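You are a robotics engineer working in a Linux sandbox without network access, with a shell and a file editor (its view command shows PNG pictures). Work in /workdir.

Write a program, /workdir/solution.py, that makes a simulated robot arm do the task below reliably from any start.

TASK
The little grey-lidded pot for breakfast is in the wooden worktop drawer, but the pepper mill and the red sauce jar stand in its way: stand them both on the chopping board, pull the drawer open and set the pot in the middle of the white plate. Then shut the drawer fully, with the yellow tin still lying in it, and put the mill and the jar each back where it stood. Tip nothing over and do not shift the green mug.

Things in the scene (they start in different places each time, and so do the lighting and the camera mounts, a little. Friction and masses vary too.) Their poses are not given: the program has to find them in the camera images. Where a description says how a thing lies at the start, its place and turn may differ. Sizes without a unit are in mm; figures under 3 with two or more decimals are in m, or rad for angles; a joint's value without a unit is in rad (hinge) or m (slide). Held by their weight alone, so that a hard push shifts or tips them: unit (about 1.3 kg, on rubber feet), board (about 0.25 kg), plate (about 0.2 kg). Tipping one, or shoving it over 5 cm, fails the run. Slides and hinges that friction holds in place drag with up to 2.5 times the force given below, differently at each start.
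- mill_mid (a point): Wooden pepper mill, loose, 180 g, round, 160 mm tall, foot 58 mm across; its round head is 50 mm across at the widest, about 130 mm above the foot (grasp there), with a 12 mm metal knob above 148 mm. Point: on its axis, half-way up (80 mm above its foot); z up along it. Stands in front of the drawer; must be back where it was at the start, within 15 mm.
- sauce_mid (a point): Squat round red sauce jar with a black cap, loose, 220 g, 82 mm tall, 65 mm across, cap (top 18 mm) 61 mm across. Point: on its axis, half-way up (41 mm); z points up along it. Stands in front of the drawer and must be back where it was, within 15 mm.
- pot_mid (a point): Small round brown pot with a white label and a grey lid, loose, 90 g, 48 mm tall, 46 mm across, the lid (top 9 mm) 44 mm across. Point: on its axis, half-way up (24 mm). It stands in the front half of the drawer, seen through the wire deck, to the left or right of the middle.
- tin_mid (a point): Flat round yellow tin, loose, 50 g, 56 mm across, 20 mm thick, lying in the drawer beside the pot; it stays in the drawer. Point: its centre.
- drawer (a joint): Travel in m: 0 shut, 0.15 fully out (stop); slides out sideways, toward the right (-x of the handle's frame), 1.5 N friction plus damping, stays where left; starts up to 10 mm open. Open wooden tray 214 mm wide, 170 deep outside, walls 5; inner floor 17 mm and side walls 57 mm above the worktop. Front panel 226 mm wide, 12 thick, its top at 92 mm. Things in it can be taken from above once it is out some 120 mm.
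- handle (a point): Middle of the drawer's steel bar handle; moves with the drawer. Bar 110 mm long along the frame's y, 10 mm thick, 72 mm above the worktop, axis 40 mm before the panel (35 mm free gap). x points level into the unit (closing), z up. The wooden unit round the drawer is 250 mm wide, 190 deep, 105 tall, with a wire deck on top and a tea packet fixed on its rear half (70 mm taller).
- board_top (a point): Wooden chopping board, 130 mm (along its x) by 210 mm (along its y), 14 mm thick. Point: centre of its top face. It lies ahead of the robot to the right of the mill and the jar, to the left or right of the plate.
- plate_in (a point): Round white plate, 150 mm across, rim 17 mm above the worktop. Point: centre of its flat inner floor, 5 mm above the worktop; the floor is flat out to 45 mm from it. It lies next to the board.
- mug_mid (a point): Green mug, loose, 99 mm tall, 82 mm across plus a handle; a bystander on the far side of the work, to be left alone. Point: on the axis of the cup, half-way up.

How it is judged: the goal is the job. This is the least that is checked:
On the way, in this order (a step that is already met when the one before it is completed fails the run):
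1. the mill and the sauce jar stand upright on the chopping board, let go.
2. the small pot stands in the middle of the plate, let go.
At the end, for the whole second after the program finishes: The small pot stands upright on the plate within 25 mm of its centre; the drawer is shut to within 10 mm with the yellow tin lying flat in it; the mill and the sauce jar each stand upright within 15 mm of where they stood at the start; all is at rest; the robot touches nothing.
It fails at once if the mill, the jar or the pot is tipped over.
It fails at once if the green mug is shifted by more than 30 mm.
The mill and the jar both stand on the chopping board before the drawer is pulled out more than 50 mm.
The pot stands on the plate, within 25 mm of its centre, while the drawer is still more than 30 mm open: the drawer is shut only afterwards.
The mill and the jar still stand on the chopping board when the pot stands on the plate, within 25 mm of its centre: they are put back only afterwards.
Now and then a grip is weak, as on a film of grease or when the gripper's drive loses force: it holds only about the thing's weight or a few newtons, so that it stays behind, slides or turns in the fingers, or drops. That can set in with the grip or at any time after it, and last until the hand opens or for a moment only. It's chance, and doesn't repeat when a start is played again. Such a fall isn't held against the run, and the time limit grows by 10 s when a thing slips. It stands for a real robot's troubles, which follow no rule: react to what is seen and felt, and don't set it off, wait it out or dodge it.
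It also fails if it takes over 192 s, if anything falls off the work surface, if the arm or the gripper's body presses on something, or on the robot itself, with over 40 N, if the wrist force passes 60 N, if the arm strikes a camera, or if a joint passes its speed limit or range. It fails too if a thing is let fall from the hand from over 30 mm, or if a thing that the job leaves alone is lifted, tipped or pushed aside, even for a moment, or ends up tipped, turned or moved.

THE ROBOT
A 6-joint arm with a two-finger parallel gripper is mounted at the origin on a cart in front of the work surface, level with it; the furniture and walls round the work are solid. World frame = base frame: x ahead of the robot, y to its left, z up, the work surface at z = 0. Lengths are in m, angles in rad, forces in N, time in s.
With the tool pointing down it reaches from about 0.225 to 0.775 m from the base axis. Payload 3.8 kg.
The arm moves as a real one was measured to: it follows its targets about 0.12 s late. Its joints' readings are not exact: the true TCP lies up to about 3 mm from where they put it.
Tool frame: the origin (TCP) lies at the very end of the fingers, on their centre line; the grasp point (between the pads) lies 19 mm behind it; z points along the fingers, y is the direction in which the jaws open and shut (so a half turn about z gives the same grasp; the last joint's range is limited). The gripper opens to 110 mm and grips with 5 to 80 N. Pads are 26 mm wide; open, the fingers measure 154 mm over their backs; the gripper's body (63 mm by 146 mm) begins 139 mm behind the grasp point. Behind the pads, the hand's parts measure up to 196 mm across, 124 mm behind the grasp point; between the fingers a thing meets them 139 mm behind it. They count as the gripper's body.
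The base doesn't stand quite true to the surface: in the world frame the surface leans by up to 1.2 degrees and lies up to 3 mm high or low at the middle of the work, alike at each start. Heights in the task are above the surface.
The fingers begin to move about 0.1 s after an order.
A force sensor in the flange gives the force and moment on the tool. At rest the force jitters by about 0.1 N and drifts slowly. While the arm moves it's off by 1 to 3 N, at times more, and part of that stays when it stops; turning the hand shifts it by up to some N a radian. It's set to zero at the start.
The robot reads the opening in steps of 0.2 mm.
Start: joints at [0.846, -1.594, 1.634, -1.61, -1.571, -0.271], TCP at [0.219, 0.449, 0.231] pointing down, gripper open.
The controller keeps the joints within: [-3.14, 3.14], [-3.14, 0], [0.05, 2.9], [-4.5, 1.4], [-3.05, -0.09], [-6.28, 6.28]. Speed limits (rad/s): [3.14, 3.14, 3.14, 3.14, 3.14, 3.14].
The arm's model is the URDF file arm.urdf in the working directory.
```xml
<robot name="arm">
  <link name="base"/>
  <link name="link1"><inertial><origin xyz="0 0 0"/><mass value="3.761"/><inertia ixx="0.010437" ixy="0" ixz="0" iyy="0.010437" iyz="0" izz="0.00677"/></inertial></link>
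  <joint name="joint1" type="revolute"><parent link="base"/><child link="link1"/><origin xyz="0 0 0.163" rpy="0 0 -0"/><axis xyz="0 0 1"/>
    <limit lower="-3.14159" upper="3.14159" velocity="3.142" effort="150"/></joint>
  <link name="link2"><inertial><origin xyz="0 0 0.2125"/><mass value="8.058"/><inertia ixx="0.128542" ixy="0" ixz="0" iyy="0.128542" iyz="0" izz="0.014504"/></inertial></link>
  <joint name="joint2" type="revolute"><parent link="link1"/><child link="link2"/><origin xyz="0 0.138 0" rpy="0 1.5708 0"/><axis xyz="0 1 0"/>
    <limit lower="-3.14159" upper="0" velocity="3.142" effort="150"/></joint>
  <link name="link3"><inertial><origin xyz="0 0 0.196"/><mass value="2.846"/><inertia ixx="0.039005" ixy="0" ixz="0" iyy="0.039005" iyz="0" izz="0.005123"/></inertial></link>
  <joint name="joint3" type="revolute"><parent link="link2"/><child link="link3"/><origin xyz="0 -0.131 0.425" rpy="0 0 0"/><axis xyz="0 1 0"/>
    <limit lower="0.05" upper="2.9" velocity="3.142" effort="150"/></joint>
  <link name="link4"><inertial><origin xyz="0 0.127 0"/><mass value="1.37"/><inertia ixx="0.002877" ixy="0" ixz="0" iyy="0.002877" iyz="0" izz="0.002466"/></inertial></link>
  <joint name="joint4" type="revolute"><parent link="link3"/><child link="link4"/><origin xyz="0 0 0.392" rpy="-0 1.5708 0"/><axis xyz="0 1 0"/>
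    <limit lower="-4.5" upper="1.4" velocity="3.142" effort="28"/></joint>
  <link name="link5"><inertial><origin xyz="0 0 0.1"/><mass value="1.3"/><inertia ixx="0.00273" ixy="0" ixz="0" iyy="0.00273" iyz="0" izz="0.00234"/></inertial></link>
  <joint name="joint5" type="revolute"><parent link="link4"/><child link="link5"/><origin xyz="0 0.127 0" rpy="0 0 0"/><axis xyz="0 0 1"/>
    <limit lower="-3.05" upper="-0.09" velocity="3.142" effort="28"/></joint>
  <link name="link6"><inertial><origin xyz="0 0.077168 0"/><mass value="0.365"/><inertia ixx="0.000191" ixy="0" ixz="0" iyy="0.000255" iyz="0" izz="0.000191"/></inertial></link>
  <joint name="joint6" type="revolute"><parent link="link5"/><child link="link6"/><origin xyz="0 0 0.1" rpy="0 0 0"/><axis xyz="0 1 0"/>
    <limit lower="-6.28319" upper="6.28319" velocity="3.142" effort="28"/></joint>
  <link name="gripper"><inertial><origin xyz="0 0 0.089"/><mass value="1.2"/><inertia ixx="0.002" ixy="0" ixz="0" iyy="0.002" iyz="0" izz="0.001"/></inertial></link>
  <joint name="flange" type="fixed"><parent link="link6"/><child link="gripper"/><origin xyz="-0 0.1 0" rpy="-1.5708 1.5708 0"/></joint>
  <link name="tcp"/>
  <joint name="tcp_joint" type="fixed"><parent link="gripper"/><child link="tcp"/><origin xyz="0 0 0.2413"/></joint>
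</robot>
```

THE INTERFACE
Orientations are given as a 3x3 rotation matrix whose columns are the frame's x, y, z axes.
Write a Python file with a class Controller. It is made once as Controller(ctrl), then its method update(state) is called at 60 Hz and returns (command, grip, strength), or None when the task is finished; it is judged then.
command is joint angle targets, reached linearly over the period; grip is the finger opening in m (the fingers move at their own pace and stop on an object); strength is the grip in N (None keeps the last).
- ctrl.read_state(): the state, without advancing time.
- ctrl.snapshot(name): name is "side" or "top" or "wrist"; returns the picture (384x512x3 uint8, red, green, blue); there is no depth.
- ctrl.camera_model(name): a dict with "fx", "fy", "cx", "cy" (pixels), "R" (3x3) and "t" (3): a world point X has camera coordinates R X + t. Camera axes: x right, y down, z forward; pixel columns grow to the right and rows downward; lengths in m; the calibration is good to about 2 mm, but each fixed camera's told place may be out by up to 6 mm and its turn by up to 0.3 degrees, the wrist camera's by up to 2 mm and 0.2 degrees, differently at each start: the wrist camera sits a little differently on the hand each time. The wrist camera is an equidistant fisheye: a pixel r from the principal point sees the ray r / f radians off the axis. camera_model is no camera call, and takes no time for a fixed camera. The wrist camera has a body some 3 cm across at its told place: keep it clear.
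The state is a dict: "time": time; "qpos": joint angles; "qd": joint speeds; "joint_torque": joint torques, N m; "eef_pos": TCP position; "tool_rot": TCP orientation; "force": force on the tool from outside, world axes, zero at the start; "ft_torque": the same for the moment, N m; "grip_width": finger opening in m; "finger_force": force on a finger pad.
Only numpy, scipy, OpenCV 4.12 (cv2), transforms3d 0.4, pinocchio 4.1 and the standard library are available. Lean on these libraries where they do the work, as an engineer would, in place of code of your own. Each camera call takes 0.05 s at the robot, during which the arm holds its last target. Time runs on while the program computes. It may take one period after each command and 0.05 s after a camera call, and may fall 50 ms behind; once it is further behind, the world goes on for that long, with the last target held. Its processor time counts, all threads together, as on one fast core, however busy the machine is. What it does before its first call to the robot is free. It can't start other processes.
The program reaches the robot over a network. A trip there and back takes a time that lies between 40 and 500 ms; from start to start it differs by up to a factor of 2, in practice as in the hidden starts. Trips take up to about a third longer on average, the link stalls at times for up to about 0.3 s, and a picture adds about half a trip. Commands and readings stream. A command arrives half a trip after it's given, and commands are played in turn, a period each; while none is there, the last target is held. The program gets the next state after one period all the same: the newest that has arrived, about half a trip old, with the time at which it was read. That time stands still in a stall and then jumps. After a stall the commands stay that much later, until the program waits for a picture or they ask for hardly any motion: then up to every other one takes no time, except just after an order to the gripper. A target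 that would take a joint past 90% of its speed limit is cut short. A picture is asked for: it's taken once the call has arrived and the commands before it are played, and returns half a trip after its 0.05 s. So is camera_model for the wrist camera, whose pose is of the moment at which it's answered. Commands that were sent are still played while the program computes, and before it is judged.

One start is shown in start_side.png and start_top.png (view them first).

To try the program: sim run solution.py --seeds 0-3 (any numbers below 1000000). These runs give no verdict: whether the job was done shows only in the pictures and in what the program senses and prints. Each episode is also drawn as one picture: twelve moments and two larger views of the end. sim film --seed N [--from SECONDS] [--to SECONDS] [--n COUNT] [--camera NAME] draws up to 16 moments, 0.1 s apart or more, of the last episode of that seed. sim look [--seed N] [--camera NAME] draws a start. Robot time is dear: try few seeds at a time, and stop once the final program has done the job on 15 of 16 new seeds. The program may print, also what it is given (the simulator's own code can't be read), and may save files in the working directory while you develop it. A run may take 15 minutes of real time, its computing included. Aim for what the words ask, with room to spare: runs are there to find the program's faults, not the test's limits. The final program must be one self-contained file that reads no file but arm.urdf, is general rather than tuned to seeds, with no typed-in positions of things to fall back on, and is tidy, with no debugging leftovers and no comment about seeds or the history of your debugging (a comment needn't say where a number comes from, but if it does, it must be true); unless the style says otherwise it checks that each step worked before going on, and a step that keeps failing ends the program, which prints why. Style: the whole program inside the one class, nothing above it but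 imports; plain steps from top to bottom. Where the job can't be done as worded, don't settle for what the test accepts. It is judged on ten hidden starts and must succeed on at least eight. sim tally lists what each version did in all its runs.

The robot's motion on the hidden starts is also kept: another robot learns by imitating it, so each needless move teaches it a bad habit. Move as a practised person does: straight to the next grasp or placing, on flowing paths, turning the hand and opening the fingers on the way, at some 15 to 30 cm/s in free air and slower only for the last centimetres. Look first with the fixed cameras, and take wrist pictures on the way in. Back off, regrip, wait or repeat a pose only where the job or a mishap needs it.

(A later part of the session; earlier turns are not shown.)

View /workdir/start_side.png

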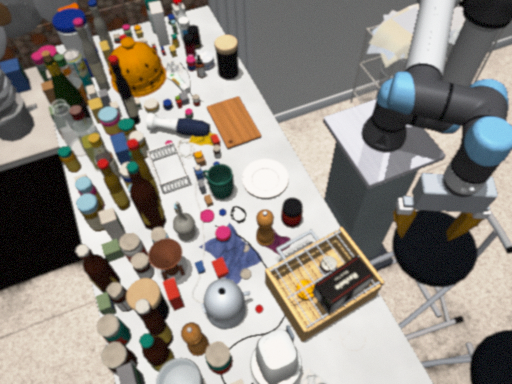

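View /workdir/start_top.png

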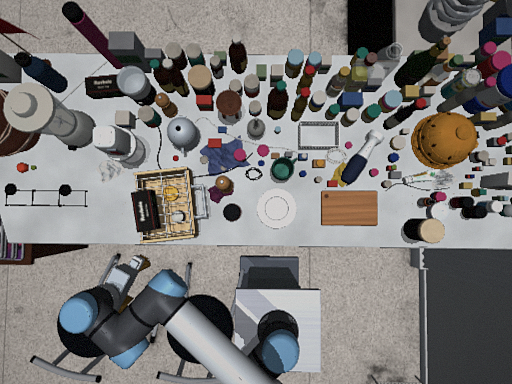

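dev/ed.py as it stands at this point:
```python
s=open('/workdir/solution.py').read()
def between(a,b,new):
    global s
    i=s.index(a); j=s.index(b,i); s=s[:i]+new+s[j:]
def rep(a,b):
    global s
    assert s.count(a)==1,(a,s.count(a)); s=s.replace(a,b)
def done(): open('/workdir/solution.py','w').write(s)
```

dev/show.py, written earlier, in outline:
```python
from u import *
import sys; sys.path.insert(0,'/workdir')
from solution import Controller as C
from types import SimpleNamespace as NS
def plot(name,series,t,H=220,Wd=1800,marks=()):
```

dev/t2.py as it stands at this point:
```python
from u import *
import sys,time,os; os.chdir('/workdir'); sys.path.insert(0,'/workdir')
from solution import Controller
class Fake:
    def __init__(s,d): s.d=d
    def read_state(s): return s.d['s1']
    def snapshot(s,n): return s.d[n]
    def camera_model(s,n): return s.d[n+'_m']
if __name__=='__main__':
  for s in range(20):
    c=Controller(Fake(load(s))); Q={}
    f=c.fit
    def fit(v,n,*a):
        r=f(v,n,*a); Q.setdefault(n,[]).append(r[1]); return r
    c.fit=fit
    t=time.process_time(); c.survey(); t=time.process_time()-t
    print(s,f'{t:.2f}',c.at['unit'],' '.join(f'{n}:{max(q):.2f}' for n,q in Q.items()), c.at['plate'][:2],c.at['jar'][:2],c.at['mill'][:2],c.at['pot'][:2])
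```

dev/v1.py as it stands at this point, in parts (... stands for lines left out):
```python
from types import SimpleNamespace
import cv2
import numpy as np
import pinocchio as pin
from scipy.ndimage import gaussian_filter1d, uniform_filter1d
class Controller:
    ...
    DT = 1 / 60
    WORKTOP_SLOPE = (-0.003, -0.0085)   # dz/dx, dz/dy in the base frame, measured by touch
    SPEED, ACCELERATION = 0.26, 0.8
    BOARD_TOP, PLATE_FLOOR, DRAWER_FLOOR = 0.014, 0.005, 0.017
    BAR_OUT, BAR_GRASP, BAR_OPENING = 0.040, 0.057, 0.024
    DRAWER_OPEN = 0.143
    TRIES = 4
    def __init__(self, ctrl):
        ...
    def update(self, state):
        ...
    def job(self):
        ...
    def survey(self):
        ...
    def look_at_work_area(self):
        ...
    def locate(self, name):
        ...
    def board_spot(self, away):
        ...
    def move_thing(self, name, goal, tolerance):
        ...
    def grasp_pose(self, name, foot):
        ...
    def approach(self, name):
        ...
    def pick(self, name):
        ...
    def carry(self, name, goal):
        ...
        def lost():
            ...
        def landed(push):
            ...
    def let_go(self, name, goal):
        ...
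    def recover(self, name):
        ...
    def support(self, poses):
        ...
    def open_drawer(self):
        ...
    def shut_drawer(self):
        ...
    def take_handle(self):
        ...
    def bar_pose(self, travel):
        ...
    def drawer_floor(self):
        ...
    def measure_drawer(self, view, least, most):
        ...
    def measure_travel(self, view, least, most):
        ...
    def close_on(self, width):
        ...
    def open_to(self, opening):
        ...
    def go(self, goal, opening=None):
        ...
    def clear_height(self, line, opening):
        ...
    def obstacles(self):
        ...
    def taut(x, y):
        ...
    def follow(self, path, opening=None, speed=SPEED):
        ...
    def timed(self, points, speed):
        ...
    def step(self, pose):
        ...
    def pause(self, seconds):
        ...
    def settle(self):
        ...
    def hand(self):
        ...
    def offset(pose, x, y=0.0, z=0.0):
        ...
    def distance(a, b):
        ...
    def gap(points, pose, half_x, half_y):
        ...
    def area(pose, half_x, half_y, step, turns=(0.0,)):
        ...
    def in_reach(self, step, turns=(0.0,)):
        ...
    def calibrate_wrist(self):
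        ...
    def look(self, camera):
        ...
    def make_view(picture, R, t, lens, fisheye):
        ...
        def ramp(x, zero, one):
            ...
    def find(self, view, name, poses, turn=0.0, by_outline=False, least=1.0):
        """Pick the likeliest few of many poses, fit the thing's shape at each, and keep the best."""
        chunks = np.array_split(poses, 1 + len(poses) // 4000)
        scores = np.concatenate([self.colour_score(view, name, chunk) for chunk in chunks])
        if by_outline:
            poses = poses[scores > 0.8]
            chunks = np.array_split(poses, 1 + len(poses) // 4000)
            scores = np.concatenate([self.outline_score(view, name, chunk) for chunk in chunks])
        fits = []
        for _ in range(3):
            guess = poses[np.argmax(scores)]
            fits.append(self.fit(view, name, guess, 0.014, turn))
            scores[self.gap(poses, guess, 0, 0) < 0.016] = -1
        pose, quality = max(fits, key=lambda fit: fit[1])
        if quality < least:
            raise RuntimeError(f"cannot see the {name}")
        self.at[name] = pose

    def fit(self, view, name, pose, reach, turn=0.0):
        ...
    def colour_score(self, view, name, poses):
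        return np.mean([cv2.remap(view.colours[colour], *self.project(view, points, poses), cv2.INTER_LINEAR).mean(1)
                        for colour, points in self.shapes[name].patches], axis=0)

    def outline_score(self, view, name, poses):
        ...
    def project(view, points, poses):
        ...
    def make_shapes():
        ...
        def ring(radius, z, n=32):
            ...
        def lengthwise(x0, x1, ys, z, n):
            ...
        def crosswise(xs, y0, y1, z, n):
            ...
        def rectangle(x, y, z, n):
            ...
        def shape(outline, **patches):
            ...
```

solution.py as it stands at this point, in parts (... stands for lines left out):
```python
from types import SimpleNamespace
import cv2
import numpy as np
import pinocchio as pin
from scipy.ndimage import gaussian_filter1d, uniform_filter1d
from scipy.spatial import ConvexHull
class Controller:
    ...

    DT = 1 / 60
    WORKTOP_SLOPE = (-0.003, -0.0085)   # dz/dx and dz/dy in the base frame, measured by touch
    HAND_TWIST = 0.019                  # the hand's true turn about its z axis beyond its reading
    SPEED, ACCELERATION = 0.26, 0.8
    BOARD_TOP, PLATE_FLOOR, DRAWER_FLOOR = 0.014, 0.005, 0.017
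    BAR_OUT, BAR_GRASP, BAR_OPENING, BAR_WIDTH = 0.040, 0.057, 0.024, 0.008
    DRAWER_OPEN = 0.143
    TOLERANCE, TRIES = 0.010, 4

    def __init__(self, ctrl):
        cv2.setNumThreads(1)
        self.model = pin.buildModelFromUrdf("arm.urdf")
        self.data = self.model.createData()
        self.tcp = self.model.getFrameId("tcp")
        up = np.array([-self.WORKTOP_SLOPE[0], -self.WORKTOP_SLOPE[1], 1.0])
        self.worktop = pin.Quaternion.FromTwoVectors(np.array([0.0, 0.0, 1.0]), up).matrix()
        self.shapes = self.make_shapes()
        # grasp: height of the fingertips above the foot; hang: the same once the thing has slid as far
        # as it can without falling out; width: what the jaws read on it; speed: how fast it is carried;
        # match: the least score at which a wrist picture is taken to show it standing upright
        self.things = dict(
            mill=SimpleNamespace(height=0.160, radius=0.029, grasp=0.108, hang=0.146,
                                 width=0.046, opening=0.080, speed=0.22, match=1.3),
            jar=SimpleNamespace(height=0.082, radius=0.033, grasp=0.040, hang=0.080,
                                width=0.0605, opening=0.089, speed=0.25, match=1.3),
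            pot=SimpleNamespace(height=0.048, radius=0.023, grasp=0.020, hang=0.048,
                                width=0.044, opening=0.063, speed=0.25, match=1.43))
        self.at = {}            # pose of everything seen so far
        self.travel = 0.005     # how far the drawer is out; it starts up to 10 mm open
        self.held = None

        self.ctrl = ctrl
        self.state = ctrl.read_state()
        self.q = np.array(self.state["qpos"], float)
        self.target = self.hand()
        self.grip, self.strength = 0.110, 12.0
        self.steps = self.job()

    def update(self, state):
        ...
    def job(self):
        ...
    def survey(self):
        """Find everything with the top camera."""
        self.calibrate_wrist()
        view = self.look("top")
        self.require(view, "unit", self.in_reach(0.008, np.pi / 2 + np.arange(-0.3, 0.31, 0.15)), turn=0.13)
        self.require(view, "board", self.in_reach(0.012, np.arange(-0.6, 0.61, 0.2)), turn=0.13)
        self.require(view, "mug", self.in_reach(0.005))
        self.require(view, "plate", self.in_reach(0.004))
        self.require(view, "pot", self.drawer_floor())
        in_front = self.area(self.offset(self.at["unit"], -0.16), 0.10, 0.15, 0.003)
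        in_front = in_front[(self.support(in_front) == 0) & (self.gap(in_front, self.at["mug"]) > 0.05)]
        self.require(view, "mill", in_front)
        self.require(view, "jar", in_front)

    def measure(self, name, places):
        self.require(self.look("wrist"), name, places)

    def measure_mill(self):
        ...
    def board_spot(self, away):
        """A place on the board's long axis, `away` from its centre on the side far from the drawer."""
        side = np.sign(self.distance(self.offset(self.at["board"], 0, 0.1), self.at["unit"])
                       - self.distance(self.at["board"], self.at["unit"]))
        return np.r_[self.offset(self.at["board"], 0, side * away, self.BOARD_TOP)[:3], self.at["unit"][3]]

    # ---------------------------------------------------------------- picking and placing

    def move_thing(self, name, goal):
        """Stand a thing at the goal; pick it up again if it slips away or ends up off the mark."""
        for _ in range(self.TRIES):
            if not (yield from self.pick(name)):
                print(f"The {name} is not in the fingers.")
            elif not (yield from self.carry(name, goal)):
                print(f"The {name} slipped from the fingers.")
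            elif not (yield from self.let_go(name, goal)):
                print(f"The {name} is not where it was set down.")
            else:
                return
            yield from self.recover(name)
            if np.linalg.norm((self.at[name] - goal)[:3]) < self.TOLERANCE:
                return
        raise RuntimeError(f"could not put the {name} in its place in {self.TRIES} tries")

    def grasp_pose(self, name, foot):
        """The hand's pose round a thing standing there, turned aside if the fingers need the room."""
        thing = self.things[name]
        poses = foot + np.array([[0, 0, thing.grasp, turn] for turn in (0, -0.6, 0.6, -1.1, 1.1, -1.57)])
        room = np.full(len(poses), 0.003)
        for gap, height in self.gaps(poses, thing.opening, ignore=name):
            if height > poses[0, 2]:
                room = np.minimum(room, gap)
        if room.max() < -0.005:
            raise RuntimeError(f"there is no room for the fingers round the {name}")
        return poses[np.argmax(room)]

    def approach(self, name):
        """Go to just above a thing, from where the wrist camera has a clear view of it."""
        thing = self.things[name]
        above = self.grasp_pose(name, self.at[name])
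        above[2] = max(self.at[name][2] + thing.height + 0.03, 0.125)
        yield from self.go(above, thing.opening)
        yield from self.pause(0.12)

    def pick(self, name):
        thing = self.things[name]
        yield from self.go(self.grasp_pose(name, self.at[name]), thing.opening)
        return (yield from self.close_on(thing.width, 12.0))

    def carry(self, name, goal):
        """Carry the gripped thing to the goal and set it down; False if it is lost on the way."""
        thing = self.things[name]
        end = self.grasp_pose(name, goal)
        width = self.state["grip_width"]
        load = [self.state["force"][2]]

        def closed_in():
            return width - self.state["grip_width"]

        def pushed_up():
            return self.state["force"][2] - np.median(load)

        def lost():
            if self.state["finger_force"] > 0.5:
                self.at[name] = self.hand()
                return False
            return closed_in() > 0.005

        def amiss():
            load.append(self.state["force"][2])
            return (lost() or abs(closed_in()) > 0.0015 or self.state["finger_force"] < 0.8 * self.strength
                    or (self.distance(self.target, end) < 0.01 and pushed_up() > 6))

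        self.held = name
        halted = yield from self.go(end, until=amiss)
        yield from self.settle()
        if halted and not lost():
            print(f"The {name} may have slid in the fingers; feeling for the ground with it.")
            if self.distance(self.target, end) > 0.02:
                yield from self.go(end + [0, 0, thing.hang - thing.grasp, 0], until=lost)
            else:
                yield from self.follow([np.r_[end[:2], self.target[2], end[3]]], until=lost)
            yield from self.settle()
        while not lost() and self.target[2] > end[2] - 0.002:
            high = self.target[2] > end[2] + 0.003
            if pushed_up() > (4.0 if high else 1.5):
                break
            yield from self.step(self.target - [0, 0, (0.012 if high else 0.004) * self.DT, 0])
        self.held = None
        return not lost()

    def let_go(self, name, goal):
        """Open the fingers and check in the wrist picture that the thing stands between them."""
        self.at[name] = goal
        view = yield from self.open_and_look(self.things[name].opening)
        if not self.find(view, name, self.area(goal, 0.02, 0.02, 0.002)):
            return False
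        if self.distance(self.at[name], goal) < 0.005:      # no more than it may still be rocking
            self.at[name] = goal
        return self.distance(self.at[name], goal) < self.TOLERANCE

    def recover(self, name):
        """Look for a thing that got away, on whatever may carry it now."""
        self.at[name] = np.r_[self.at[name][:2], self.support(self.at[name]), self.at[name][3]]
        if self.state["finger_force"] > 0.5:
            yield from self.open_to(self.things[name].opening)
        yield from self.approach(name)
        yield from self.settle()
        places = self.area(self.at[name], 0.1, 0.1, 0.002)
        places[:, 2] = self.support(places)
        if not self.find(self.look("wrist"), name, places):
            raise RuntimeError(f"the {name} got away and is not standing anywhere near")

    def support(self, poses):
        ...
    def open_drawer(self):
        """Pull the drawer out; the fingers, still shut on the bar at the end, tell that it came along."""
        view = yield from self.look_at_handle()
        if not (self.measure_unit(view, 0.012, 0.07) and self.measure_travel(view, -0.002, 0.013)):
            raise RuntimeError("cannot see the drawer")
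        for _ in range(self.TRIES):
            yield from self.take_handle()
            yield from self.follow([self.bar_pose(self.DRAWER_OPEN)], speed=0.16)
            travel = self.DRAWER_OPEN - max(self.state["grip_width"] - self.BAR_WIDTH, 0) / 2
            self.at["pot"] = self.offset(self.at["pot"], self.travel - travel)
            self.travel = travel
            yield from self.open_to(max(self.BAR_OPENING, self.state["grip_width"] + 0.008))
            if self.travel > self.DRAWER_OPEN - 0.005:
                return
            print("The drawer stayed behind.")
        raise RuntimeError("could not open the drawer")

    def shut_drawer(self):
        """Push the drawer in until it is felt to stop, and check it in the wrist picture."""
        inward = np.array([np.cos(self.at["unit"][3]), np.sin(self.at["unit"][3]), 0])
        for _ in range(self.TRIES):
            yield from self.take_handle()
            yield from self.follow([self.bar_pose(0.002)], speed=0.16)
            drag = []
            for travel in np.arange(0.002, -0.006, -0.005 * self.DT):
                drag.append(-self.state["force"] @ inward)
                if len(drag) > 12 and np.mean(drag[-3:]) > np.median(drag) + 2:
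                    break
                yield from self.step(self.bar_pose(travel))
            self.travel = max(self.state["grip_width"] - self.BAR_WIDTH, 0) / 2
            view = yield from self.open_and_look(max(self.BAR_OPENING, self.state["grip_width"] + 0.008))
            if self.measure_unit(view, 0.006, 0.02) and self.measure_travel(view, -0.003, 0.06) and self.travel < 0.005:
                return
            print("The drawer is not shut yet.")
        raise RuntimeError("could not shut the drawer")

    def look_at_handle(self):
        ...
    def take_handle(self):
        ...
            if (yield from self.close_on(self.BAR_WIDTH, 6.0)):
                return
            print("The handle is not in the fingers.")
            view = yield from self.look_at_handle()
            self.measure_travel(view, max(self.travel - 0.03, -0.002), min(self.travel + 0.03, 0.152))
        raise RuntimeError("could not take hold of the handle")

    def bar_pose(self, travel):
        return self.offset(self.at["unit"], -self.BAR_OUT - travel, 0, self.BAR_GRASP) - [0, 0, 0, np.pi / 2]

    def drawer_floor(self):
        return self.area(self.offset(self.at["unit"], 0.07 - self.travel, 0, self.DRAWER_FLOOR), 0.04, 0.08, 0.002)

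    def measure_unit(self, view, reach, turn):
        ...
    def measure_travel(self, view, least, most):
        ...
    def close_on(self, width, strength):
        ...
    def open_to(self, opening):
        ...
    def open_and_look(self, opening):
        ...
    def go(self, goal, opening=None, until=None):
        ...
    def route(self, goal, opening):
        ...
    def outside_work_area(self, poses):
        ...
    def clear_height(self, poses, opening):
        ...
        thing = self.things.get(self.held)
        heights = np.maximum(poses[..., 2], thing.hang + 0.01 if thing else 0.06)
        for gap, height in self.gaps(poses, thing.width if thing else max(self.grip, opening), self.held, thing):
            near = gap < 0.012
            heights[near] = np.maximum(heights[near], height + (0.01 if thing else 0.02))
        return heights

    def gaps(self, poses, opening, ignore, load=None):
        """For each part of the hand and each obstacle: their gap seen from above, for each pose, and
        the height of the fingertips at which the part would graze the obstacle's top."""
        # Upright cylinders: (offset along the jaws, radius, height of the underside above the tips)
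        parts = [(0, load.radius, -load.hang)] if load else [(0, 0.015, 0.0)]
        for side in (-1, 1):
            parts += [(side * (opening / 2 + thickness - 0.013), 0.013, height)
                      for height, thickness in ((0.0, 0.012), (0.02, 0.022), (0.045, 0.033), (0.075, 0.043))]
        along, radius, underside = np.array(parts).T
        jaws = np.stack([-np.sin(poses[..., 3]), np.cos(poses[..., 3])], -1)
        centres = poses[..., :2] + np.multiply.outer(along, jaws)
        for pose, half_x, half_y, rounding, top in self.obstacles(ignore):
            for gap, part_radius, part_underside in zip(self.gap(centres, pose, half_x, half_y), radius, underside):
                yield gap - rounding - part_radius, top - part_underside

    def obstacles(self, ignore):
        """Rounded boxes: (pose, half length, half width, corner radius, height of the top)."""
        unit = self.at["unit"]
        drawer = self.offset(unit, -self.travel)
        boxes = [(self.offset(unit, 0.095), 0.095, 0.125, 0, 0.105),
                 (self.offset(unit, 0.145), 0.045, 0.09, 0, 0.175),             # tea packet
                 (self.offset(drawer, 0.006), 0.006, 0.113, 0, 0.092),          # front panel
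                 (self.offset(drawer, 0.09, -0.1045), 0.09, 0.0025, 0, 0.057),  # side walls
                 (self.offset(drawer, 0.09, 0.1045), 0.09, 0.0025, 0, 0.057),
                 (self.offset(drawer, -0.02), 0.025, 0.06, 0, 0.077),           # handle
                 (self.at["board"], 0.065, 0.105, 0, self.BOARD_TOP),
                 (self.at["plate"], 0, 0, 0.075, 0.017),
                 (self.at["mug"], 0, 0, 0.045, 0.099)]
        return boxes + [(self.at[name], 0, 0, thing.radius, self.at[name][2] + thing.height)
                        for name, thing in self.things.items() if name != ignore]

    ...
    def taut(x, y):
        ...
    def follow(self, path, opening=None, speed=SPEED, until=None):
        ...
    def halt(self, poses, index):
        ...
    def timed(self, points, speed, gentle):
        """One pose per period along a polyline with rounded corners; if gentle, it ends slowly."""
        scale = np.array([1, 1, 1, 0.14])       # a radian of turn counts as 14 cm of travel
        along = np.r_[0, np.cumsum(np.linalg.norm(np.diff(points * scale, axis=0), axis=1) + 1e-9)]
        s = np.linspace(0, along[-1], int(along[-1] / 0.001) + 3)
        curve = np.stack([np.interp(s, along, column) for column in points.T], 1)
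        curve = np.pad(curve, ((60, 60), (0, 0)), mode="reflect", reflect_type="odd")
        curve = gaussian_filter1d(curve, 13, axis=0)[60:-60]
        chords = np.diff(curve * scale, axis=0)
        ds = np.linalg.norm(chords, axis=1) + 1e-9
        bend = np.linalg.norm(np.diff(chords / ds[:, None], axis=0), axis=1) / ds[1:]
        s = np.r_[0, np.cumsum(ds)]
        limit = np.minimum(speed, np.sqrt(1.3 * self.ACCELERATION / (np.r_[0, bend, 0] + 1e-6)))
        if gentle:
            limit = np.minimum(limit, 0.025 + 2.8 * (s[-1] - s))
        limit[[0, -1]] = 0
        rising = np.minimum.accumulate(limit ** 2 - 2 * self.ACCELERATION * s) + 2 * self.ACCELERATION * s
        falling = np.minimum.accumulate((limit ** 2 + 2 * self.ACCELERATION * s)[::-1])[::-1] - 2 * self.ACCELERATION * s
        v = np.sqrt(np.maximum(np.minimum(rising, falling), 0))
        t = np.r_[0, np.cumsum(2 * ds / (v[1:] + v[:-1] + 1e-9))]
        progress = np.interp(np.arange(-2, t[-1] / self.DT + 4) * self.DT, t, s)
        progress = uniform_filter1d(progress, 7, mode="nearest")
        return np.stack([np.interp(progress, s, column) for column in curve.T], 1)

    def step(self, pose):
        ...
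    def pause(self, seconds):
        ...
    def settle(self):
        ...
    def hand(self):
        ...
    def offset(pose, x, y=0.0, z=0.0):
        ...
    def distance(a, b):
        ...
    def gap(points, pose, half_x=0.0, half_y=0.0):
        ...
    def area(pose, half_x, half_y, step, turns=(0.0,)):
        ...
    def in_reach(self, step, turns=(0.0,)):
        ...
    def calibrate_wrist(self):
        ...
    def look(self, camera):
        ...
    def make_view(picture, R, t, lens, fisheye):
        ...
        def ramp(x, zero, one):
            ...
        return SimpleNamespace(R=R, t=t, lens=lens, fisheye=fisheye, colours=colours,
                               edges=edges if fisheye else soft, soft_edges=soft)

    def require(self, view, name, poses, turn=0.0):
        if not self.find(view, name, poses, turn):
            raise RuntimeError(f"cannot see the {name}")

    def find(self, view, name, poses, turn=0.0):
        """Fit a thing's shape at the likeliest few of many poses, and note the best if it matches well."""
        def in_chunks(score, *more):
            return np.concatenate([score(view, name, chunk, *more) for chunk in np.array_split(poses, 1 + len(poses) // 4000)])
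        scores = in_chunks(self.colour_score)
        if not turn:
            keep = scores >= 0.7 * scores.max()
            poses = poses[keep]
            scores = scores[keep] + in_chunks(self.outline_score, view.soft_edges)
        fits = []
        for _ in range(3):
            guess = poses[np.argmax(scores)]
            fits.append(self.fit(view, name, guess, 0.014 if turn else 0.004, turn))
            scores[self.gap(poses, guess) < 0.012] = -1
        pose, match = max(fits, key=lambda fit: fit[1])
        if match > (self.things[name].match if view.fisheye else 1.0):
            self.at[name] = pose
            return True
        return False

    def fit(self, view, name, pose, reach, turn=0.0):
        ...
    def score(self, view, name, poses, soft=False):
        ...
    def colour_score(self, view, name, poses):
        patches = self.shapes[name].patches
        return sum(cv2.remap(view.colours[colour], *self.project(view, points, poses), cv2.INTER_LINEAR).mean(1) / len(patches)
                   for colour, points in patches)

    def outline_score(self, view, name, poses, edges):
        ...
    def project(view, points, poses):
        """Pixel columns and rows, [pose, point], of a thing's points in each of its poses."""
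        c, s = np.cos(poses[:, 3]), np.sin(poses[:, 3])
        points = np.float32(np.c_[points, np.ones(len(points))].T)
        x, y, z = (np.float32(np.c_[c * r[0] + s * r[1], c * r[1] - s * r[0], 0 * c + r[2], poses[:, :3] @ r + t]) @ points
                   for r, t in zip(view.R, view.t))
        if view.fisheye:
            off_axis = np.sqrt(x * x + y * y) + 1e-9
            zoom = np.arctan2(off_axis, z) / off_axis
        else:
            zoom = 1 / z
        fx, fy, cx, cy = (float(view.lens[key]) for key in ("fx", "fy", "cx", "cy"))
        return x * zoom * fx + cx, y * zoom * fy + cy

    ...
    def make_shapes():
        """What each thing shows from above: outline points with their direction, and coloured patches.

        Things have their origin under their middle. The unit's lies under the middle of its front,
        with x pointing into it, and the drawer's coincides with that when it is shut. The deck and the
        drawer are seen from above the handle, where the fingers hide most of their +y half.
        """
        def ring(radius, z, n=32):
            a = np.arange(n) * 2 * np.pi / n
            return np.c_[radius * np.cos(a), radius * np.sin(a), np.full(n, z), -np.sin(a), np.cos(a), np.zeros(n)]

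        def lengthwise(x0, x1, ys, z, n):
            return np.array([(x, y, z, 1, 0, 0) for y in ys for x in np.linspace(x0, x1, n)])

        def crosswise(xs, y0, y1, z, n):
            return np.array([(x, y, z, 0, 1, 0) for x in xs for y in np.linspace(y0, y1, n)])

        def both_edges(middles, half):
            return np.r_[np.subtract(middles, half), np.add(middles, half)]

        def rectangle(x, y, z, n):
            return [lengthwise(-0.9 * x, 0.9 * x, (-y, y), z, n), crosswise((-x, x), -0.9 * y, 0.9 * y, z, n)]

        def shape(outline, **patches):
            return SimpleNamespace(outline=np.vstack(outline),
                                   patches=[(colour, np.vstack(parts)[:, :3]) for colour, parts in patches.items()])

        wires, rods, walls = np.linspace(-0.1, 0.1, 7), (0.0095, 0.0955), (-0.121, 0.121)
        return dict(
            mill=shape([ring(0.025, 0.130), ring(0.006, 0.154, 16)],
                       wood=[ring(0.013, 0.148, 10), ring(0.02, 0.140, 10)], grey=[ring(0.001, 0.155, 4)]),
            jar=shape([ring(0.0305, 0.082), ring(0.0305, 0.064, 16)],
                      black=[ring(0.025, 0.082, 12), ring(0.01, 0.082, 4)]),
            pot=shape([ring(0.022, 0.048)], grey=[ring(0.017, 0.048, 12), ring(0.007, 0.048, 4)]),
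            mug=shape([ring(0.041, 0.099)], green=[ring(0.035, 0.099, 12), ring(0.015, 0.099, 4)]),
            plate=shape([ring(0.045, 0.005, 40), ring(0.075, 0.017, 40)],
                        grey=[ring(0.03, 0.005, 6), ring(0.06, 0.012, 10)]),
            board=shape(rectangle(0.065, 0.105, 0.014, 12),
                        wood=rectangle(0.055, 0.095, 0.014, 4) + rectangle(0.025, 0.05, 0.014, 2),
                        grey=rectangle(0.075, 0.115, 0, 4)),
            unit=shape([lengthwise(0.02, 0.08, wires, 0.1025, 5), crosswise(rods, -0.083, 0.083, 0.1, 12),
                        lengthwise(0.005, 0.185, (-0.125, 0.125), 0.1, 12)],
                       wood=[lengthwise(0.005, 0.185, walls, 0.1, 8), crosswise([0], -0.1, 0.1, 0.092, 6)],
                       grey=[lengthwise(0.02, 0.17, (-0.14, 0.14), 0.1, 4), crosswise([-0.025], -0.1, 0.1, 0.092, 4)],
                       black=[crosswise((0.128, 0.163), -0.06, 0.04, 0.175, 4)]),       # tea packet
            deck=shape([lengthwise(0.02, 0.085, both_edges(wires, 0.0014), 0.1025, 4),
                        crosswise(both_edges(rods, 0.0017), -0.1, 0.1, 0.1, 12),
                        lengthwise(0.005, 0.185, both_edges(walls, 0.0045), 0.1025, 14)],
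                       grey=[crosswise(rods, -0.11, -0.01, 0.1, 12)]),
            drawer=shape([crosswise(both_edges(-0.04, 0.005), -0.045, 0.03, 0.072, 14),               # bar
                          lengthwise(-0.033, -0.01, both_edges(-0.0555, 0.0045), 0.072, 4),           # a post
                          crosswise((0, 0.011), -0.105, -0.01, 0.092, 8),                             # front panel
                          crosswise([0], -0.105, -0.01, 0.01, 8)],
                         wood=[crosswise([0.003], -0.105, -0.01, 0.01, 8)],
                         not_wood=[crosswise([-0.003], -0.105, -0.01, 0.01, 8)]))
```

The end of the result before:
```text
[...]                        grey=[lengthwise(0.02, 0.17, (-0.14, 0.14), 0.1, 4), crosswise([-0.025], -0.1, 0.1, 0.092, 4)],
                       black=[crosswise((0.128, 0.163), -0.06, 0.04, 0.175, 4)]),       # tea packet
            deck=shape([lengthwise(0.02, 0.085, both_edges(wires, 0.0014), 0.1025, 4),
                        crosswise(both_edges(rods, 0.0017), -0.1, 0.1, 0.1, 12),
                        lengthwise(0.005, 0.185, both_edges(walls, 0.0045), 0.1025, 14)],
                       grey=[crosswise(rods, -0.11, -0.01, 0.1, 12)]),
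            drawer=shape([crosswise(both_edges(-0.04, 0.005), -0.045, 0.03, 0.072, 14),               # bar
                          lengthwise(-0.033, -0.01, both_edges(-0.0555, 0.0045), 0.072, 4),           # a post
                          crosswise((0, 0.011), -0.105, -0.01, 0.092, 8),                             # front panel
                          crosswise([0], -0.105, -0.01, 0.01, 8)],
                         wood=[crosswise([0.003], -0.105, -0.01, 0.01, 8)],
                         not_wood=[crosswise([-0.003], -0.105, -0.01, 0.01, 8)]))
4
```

```bash
cd /workdir/dev; python3 - <<'E'
from ed import *
rep("    DRAWER_OPEN = 0.143\n","    DRAWER_OPEN = (0.122, 0.143)        # far enough to reach the pot; just short of the stop\n")
rep("# match: the least score at which a wrist picture is taken to show it standing upright","# match: the score that a wrist picture must reach when the thing could be anywhere")
rep('''        self.require(view, "plate", self.in_reach(0.004))
''','''        turned = self.area(self.at["mug"], 0, 0, 1, np.arange(0, 2 * np.pi, 0.1))
        self.at["mug"] = turned[np.argmax(self.colour_score(view, "mug_handle", turned))]
        self.require(view, "plate", self.in_reach(0.004))
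''')
rep('''        self.require(self.look("wrist"), name, places)
''','''        if not any(self.find(self.look("wrist"), name, places, least=1.2) for _ in range(self.TRIES)):
            raise RuntimeError(f"cannot see the {name} from close by")
''')
between("    def move_thing(","        def closed_in",'''    def move_thing(self, name, goal):
        """Stand a thing at the goal; pick it up again if it slips or ends up off the mark."""
        for _ in range(self.TRIES):
            place = None
            if (yield from self.pick(name)):
                place = yield from self.carry(name, goal)
            if place is None or not (yield from self.let_go(name, place)):
                print(f"The {name} got away; looking for it.")
                yield from self.recover(name)
            if np.linalg.norm((self.at[name] - goal)[:3]) < self.TOLERANCE:
                return
        raise RuntimeError(f"could not put the {name} in its place in {self.TRIES} tries")

    def grasp_pose(self, name, foot):
        """The hand's pose round a thing standing there, turned aside if the fingers need the room."""
        thing = self.things[name]
        poses = foot + np.array([[0, 0, thing.grasp, turn] for turn in (0, -0.6, 0.6, -1.1, 1.1, -1.57)])
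        return poses[np.argmax(np.minimum(self.finger_room(poses, thing.opening, name), 0.003))]

    def approach(self, name):
        """Go to just above a thing, from where the wrist camera has a clear view of it."""
        thing = self.things[name]
        above = self.grasp_pose(name, self.at[name])
        above[2] = max(self.at[name][2] + thing.height + 0.03, 0.125)
        above[2] = self.clear_height(above[None], thing.opening)[0]
        yield from self.go(above, thing.opening)
        yield from self.pause(0.12)

    def pick(self, name):
        thing = self.things[name]
        grasp = self.grasp_pose(name, self.at[name])
        if self.finger_room(grasp[None], thing.opening, name)[0] < -0.005:
            raise RuntimeError(f"there is no room for the fingers round the {name}")
        yield from self.go(grasp, thing.opening)
        return (yield from self.close_on(thing.width, 12.0))

    def carry(self, name, goal):
        """Carry the gripped thing off and set it down; returns where, or None if it is lost on the way.

        If the grip gives way while the thing is being lifted, it is put back for a fresh grasp.
        """
        thing = self.things[name]
        origin, start, end = self.at[name], self.target, self.grasp_pose(name, goal)
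        width = self.state["grip_width"]
        load = [self.state["force"][2]]

''')
rep('''            if self.distance(self.target, end) > 0.02:
''','''            if self.distance(self.target, start) < 0.03:
                goal, end = origin, start
            if self.distance(self.target, end) > 0.03:
''')
rep("        return not lost()\n","        return None if lost() else goal\n")
between("    def let_go","    def recover",'''    def let_go(self, name, place):
        """Open the fingers and check in the wrist picture that the thing stands between them."""
        self.at[name] = place
        view = yield from self.open_and_look(self.things[name].opening)
        if not self.find(view, name, self.area(place, 0.02, 0.02, 0.002), least=1.2):
            return False
        if self.distance(self.at[name], place) < 0.005:     # no more than it may still be rocking
            self.at[name] = place
        return self.distance(self.at[name], place) < self.TOLERANCE

''')
rep('if not self.find(self.look("wrist"), name, places):','if not self.find(self.look("wrist"), name, places, least=self.things[name].match):')
between("        for _ in range(self.TRIES):\n            yield from self.take_handle()\n            yield from self.follow([self.bar_pose(self.DRAWER_OPEN)]",'''            self.at["pot"] = self.offset''','''        travels = np.linspace(*self.DRAWER_OPEN, 22)
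        room = self.finger_room(np.array([self.bar_pose(travel) for travel in travels]), self.BAR_OPENING)
        wanted = travels[np.argmax(np.minimum(room, 0.008) + 0.01 * travels)]
        for _ in range(self.TRIES):
            yield from self.take_handle()
            yield from self.follow([self.bar_pose(wanted)], speed=0.16)
            travel = wanted - self.bar_slack()
''')
rep("self.travel > self.DRAWER_OPEN - 0.005","self.travel > wanted - 0.003")
rep('''"""Pull the drawer out; the fingers, still shut on the bar at the end, tell that it came along."""''','''"""Pull the drawer out as far as there is room; fingers still shut on the bar tell that it came."""''')
rep('''self.travel = max(self.state["grip_width"] - self.BAR_WIDTH, 0) / 2''','''self.travel = self.bar_slack()''')
rep('''            if self.measure_unit(view, 0.006, 0.02) and self.measure_travel(view, -0.003, 0.06) and self.travel < 0.005:
''','''            seen = self.measure_unit(view, 0.006, 0.02) and self.measure_travel(view, -0.003, 0.06)
            if seen and self.travel < 0.005:
''')
rep('''    def bar_pose(self''','''    def bar_slack(self):
        """How far the drawer lags behind the hand if it has forced the fingers apart."""
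        return max(self.state["grip_width"] - self.BAR_WIDTH, 0) / 2

    def bar_pose(self''')
rep('''    def gaps(self''','''    def finger_room(self, poses, opening, ignore=None):
        """The fingers' least distance from anything beside them, in each pose."""
        return np.min([np.where(height > poses[:, 2], gap, 1.0) for gap, height in self.gaps(poses, opening, ignore)], 0)

    def gaps(self''')
rep('''                 (self.at["mug"], 0, 0, 0.045, 0.099)]''','''                 (self.at["mug"], 0, 0, 0.044, 0.099),
                 (self.offset(self.at["mug"], 0.055), 0, 0, 0.02, 0.09)]        # its handle''')
rep("def find(self, view, name, poses, turn=0.0):","def find(self, view, name, poses, turn=0.0, least=1.0):")
rep("if match > (self.things[name].match if view.fisheye else 1.0):","if match > least:")
rep('''            return np.concatenate([score(view, name, chunk, *more) for chunk in np.array_split(poses, 1 + len(poses) // 4000)])
''','''            chunks = np.array_split(poses, 1 + len(poses) // 4000)
            return np.concatenate([score(view, name, chunk, *more) for chunk in chunks])
''')
rep('''        patches = self.shapes[name].patches
        return sum(cv2.remap(view.colours[colour], *self.project(view, points, poses), cv2.INTER_LINEAR).mean(1) / len(patches)
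                   for colour, points in patches)
''','''        return np.mean([cv2.remap(view.colours[colour], *self.project(view, points, poses), cv2.INTER_LINEAR).mean(1)
                        for colour, points in self.shapes[name].patches], axis=0)
''')
rep('''        x, y, z = (np.float32(np.c_[c * r[0] + s * r[1], c * r[1] - s * r[0], 0 * c + r[2], poses[:, :3] @ r + t]) @ points
                   for r, t in zip(view.R, view.t))
''','''        rows = (np.c_[c * r[0] + s * r[1], c * r[1] - s * r[0], np.full_like(c, r[2]), poses[:, :3] @ r + t]
                for r, t in zip(view.R, view.t))
        x, y, z = (np.float32(row) @ points for row in rows)
''')
rep('''        rising = np.minimum.accumulate(limit ** 2 - 2 * self.ACCELERATION * s) + 2 * self.ACCELERATION * s
        falling = np.minimum.accumulate((limit ** 2 + 2 * self.ACCELERATION * s)[::-1])[::-1] - 2 * self.ACCELERATION * s
''','''        gained = 2 * self.ACCELERATION * s      # squared speed gained by accelerating all the way
        rising = np.minimum.accumulate(limit ** 2 - gained) + gained
        falling = np.minimum.accumulate((limit ** 2 + gained)[::-1])[::-1] - gained
''')
rep('''            plate=shape(''','''            mug_handle=shape([ear], green=[ear]),
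            plate=shape(''')
rep('''        return dict(
            mill=shape''','''        ear = lengthwise(0.052, 0.068, (-0.003, 0, 0.003), 0.07, 4)
        return dict(
            mill=shape''')
done()
E
cat > t5.py <<'E'
from show import *
import os,time; os.chdir('/workdir')
from t2 import Fake
l=[]
for s in range(20):
    d=load(s); c=C(Fake(d)); c.survey(); m=tos(d['top_m']); im=ortho(d['top'],m,.03,x0=.68,x1=.28,y0=.5,y1=-.46,res=.0016); H=np.full((130,im.shape[1],3),255,np.uint8)
    px=lambda p:np.c_[(.5-p[:,1])/.0016,(.68-p[:,0])/.0016].astype(np.int32)
    def leg(goal,opening,held=None,col=None):
        c.held=held; t=time.process_time(); P=c.timed(np.array([c.target,*c.route(goal,opening),goal]),.25,False); t=time.process_time()-t
        if col:
            cv2.polylines(im,[px(P)],False,col,2 if held else 1); cv2.polylines(H,[np.c_[px(P)[:,0],129-(P[:,2]-(c.things[held].grasp if held else 0))/.0016].astype(np.int32)],False,col,2 if held else 1)
        c.target=goal; c.held=None; c.grip=opening or c.things[held].opening
    turns=[]
    def mv(n,goal,col):
        g=c.grasp_pose(n,c.at[n]); turns.append((round(g[3]-c.at[n][3],1),round(c.finger_room(g[None],c.things[n].opening,n)[0]*1e3))); leg(g,c.things[n].opening,None,(90,90,90) if col is not None else None)
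        leg(c.grasp_pose(n,goal),None,n,col); c.at[n]=goal
    h=c.at['mill'],c.at['jar']
    mv('mill',c.board_spot(.06),(255,0,0)); mv('jar',c.board_spot(-.027),(0,0,255))
    tr=np.linspace(*c.DRAWER_OPEN,22); room=c.finger_room(np.array([c.bar_pose(t) for t in tr]),.024); w=tr[np.argmax(np.minimum(room,.008)+.01*tr)]
    c.at['pot']=c.offset(c.at['pot'],.005-w); c.travel=w; c.target=c.bar_pose(w); c.grip=.024
    mv('pot',np.r_[c.at['plate'][:2],.005,c.bar_pose(0)[3]],(0,170,0)); leg(c.bar_pose(w),.024,None,(90,90,90)); c.travel=0; c.target=c.bar_pose(0)
    mv('jar',h[1],(0,200,255)); mv('mill',h[0],(255,0,255))
    cv2.circle(im,tuple(int(v) for v in px(c.offset(c.at['mug'],.055)[None])[0]),12,(255,255,0),1)
    print(s,round(w,3),turns); l.append(np.vstack([im,H]))
save('t.png',tile(l[:12],3)); save('w.png',tile(l[12:],3))
E
OPENBLAS_NUM_THREADS=1 python3 t5.py | sed 's/np.float64//g'
```

View /workdir/dev/t.png

```text
0 0.143 [((0.0), 204), ((0.0), 58), ((0.0), 15), ((0.0), 43), ((0.0), 760)]
1 0.129 [((0.0), 227), ((0.0), 62), ((0.0), 13), ((0.0), 43), ((0.0), 737)]
2 0.143 [((0.0), 210), ((0.0), 66), ((0.0), 8), ((0.0), 43), ((0.0), 462)]
3 0.143 [((0.0), 221), ((0.0), 80), ((0.0), 8), ((0.0), 12), ((0.0), 485)]
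4 0.143 [((0.0), 223), ((0.0), 68), ((0.0), 12), ((0.0), 41), ((0.0), 543)]
5 0.143 [((0.0), 222), ((0.0), 56), ((0.0), 13), ((0.0), 43), ((0.0), 781)]
6 0.143 [((0.0), 227), ((0.0), 65), ((0.0), 12), ((0.0), 43), ((0.0), 497)]
7 0.143 [((0.0), 219), ((0.0), 58), ((0.0), 13), ((0.0), 15), ((0.0), 543)]
8 0.143 [((0.0), 220), ((0.0), 70), ((0.0), 14), ((0.0), 43), ((0.0), 789)]
9 0.143 [((0.0), 220), ((0.0), 57), ((0.0), 12), ((0.0), 43), ((0.0), 715)]
10 0.143 [((0.0), 225), ((0.0), 56), ((0.0), 19), ((0.0), 13), ((0.0), 470)]
11 0.143 [((0.0), 208), ((0.0), 64), ((0.0), 9), ((0.0), 20), ((0.0), 449)]
12 0.143 [((0.0), 209), ((0.0), 77), ((0.0), 12), ((0.0), 43), ((0.0), 679)]
13 0.143 [((0.0), 208), ((0.0), 57), ((0.0), 17), ((0.0), 43), ((0.0), 606)]
14 0.143 [((0.0), 211), ((0.0), 67), ((0.0), 11), ((0.0), 32), ((0.0), 521)]
15 0.143 [((0.0), 220), ((0.0), 52), ((0.0), 20), ((0.0), 43), ((0.0), 693)]
16 0.143 [((0.0), 210), ((0.0), 81), ((0.0), 7), ((0.0), 43), ((0.0), 757)]
17 0.143 [((0.0), 231), ((0.0), 71), ((0.0), 18), ((0.0), 43), ((0.0), 544)]
18 0.143 [((0.0), 221), ((0.0), 66), ((0.0), 14), ((0.0), 43), ((0.0), 771)]
19 0.143 [((0.0), 202), ((0.0), 63), ((0.0), 8), ((0.0), 43), ((0.0), 763)]
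```

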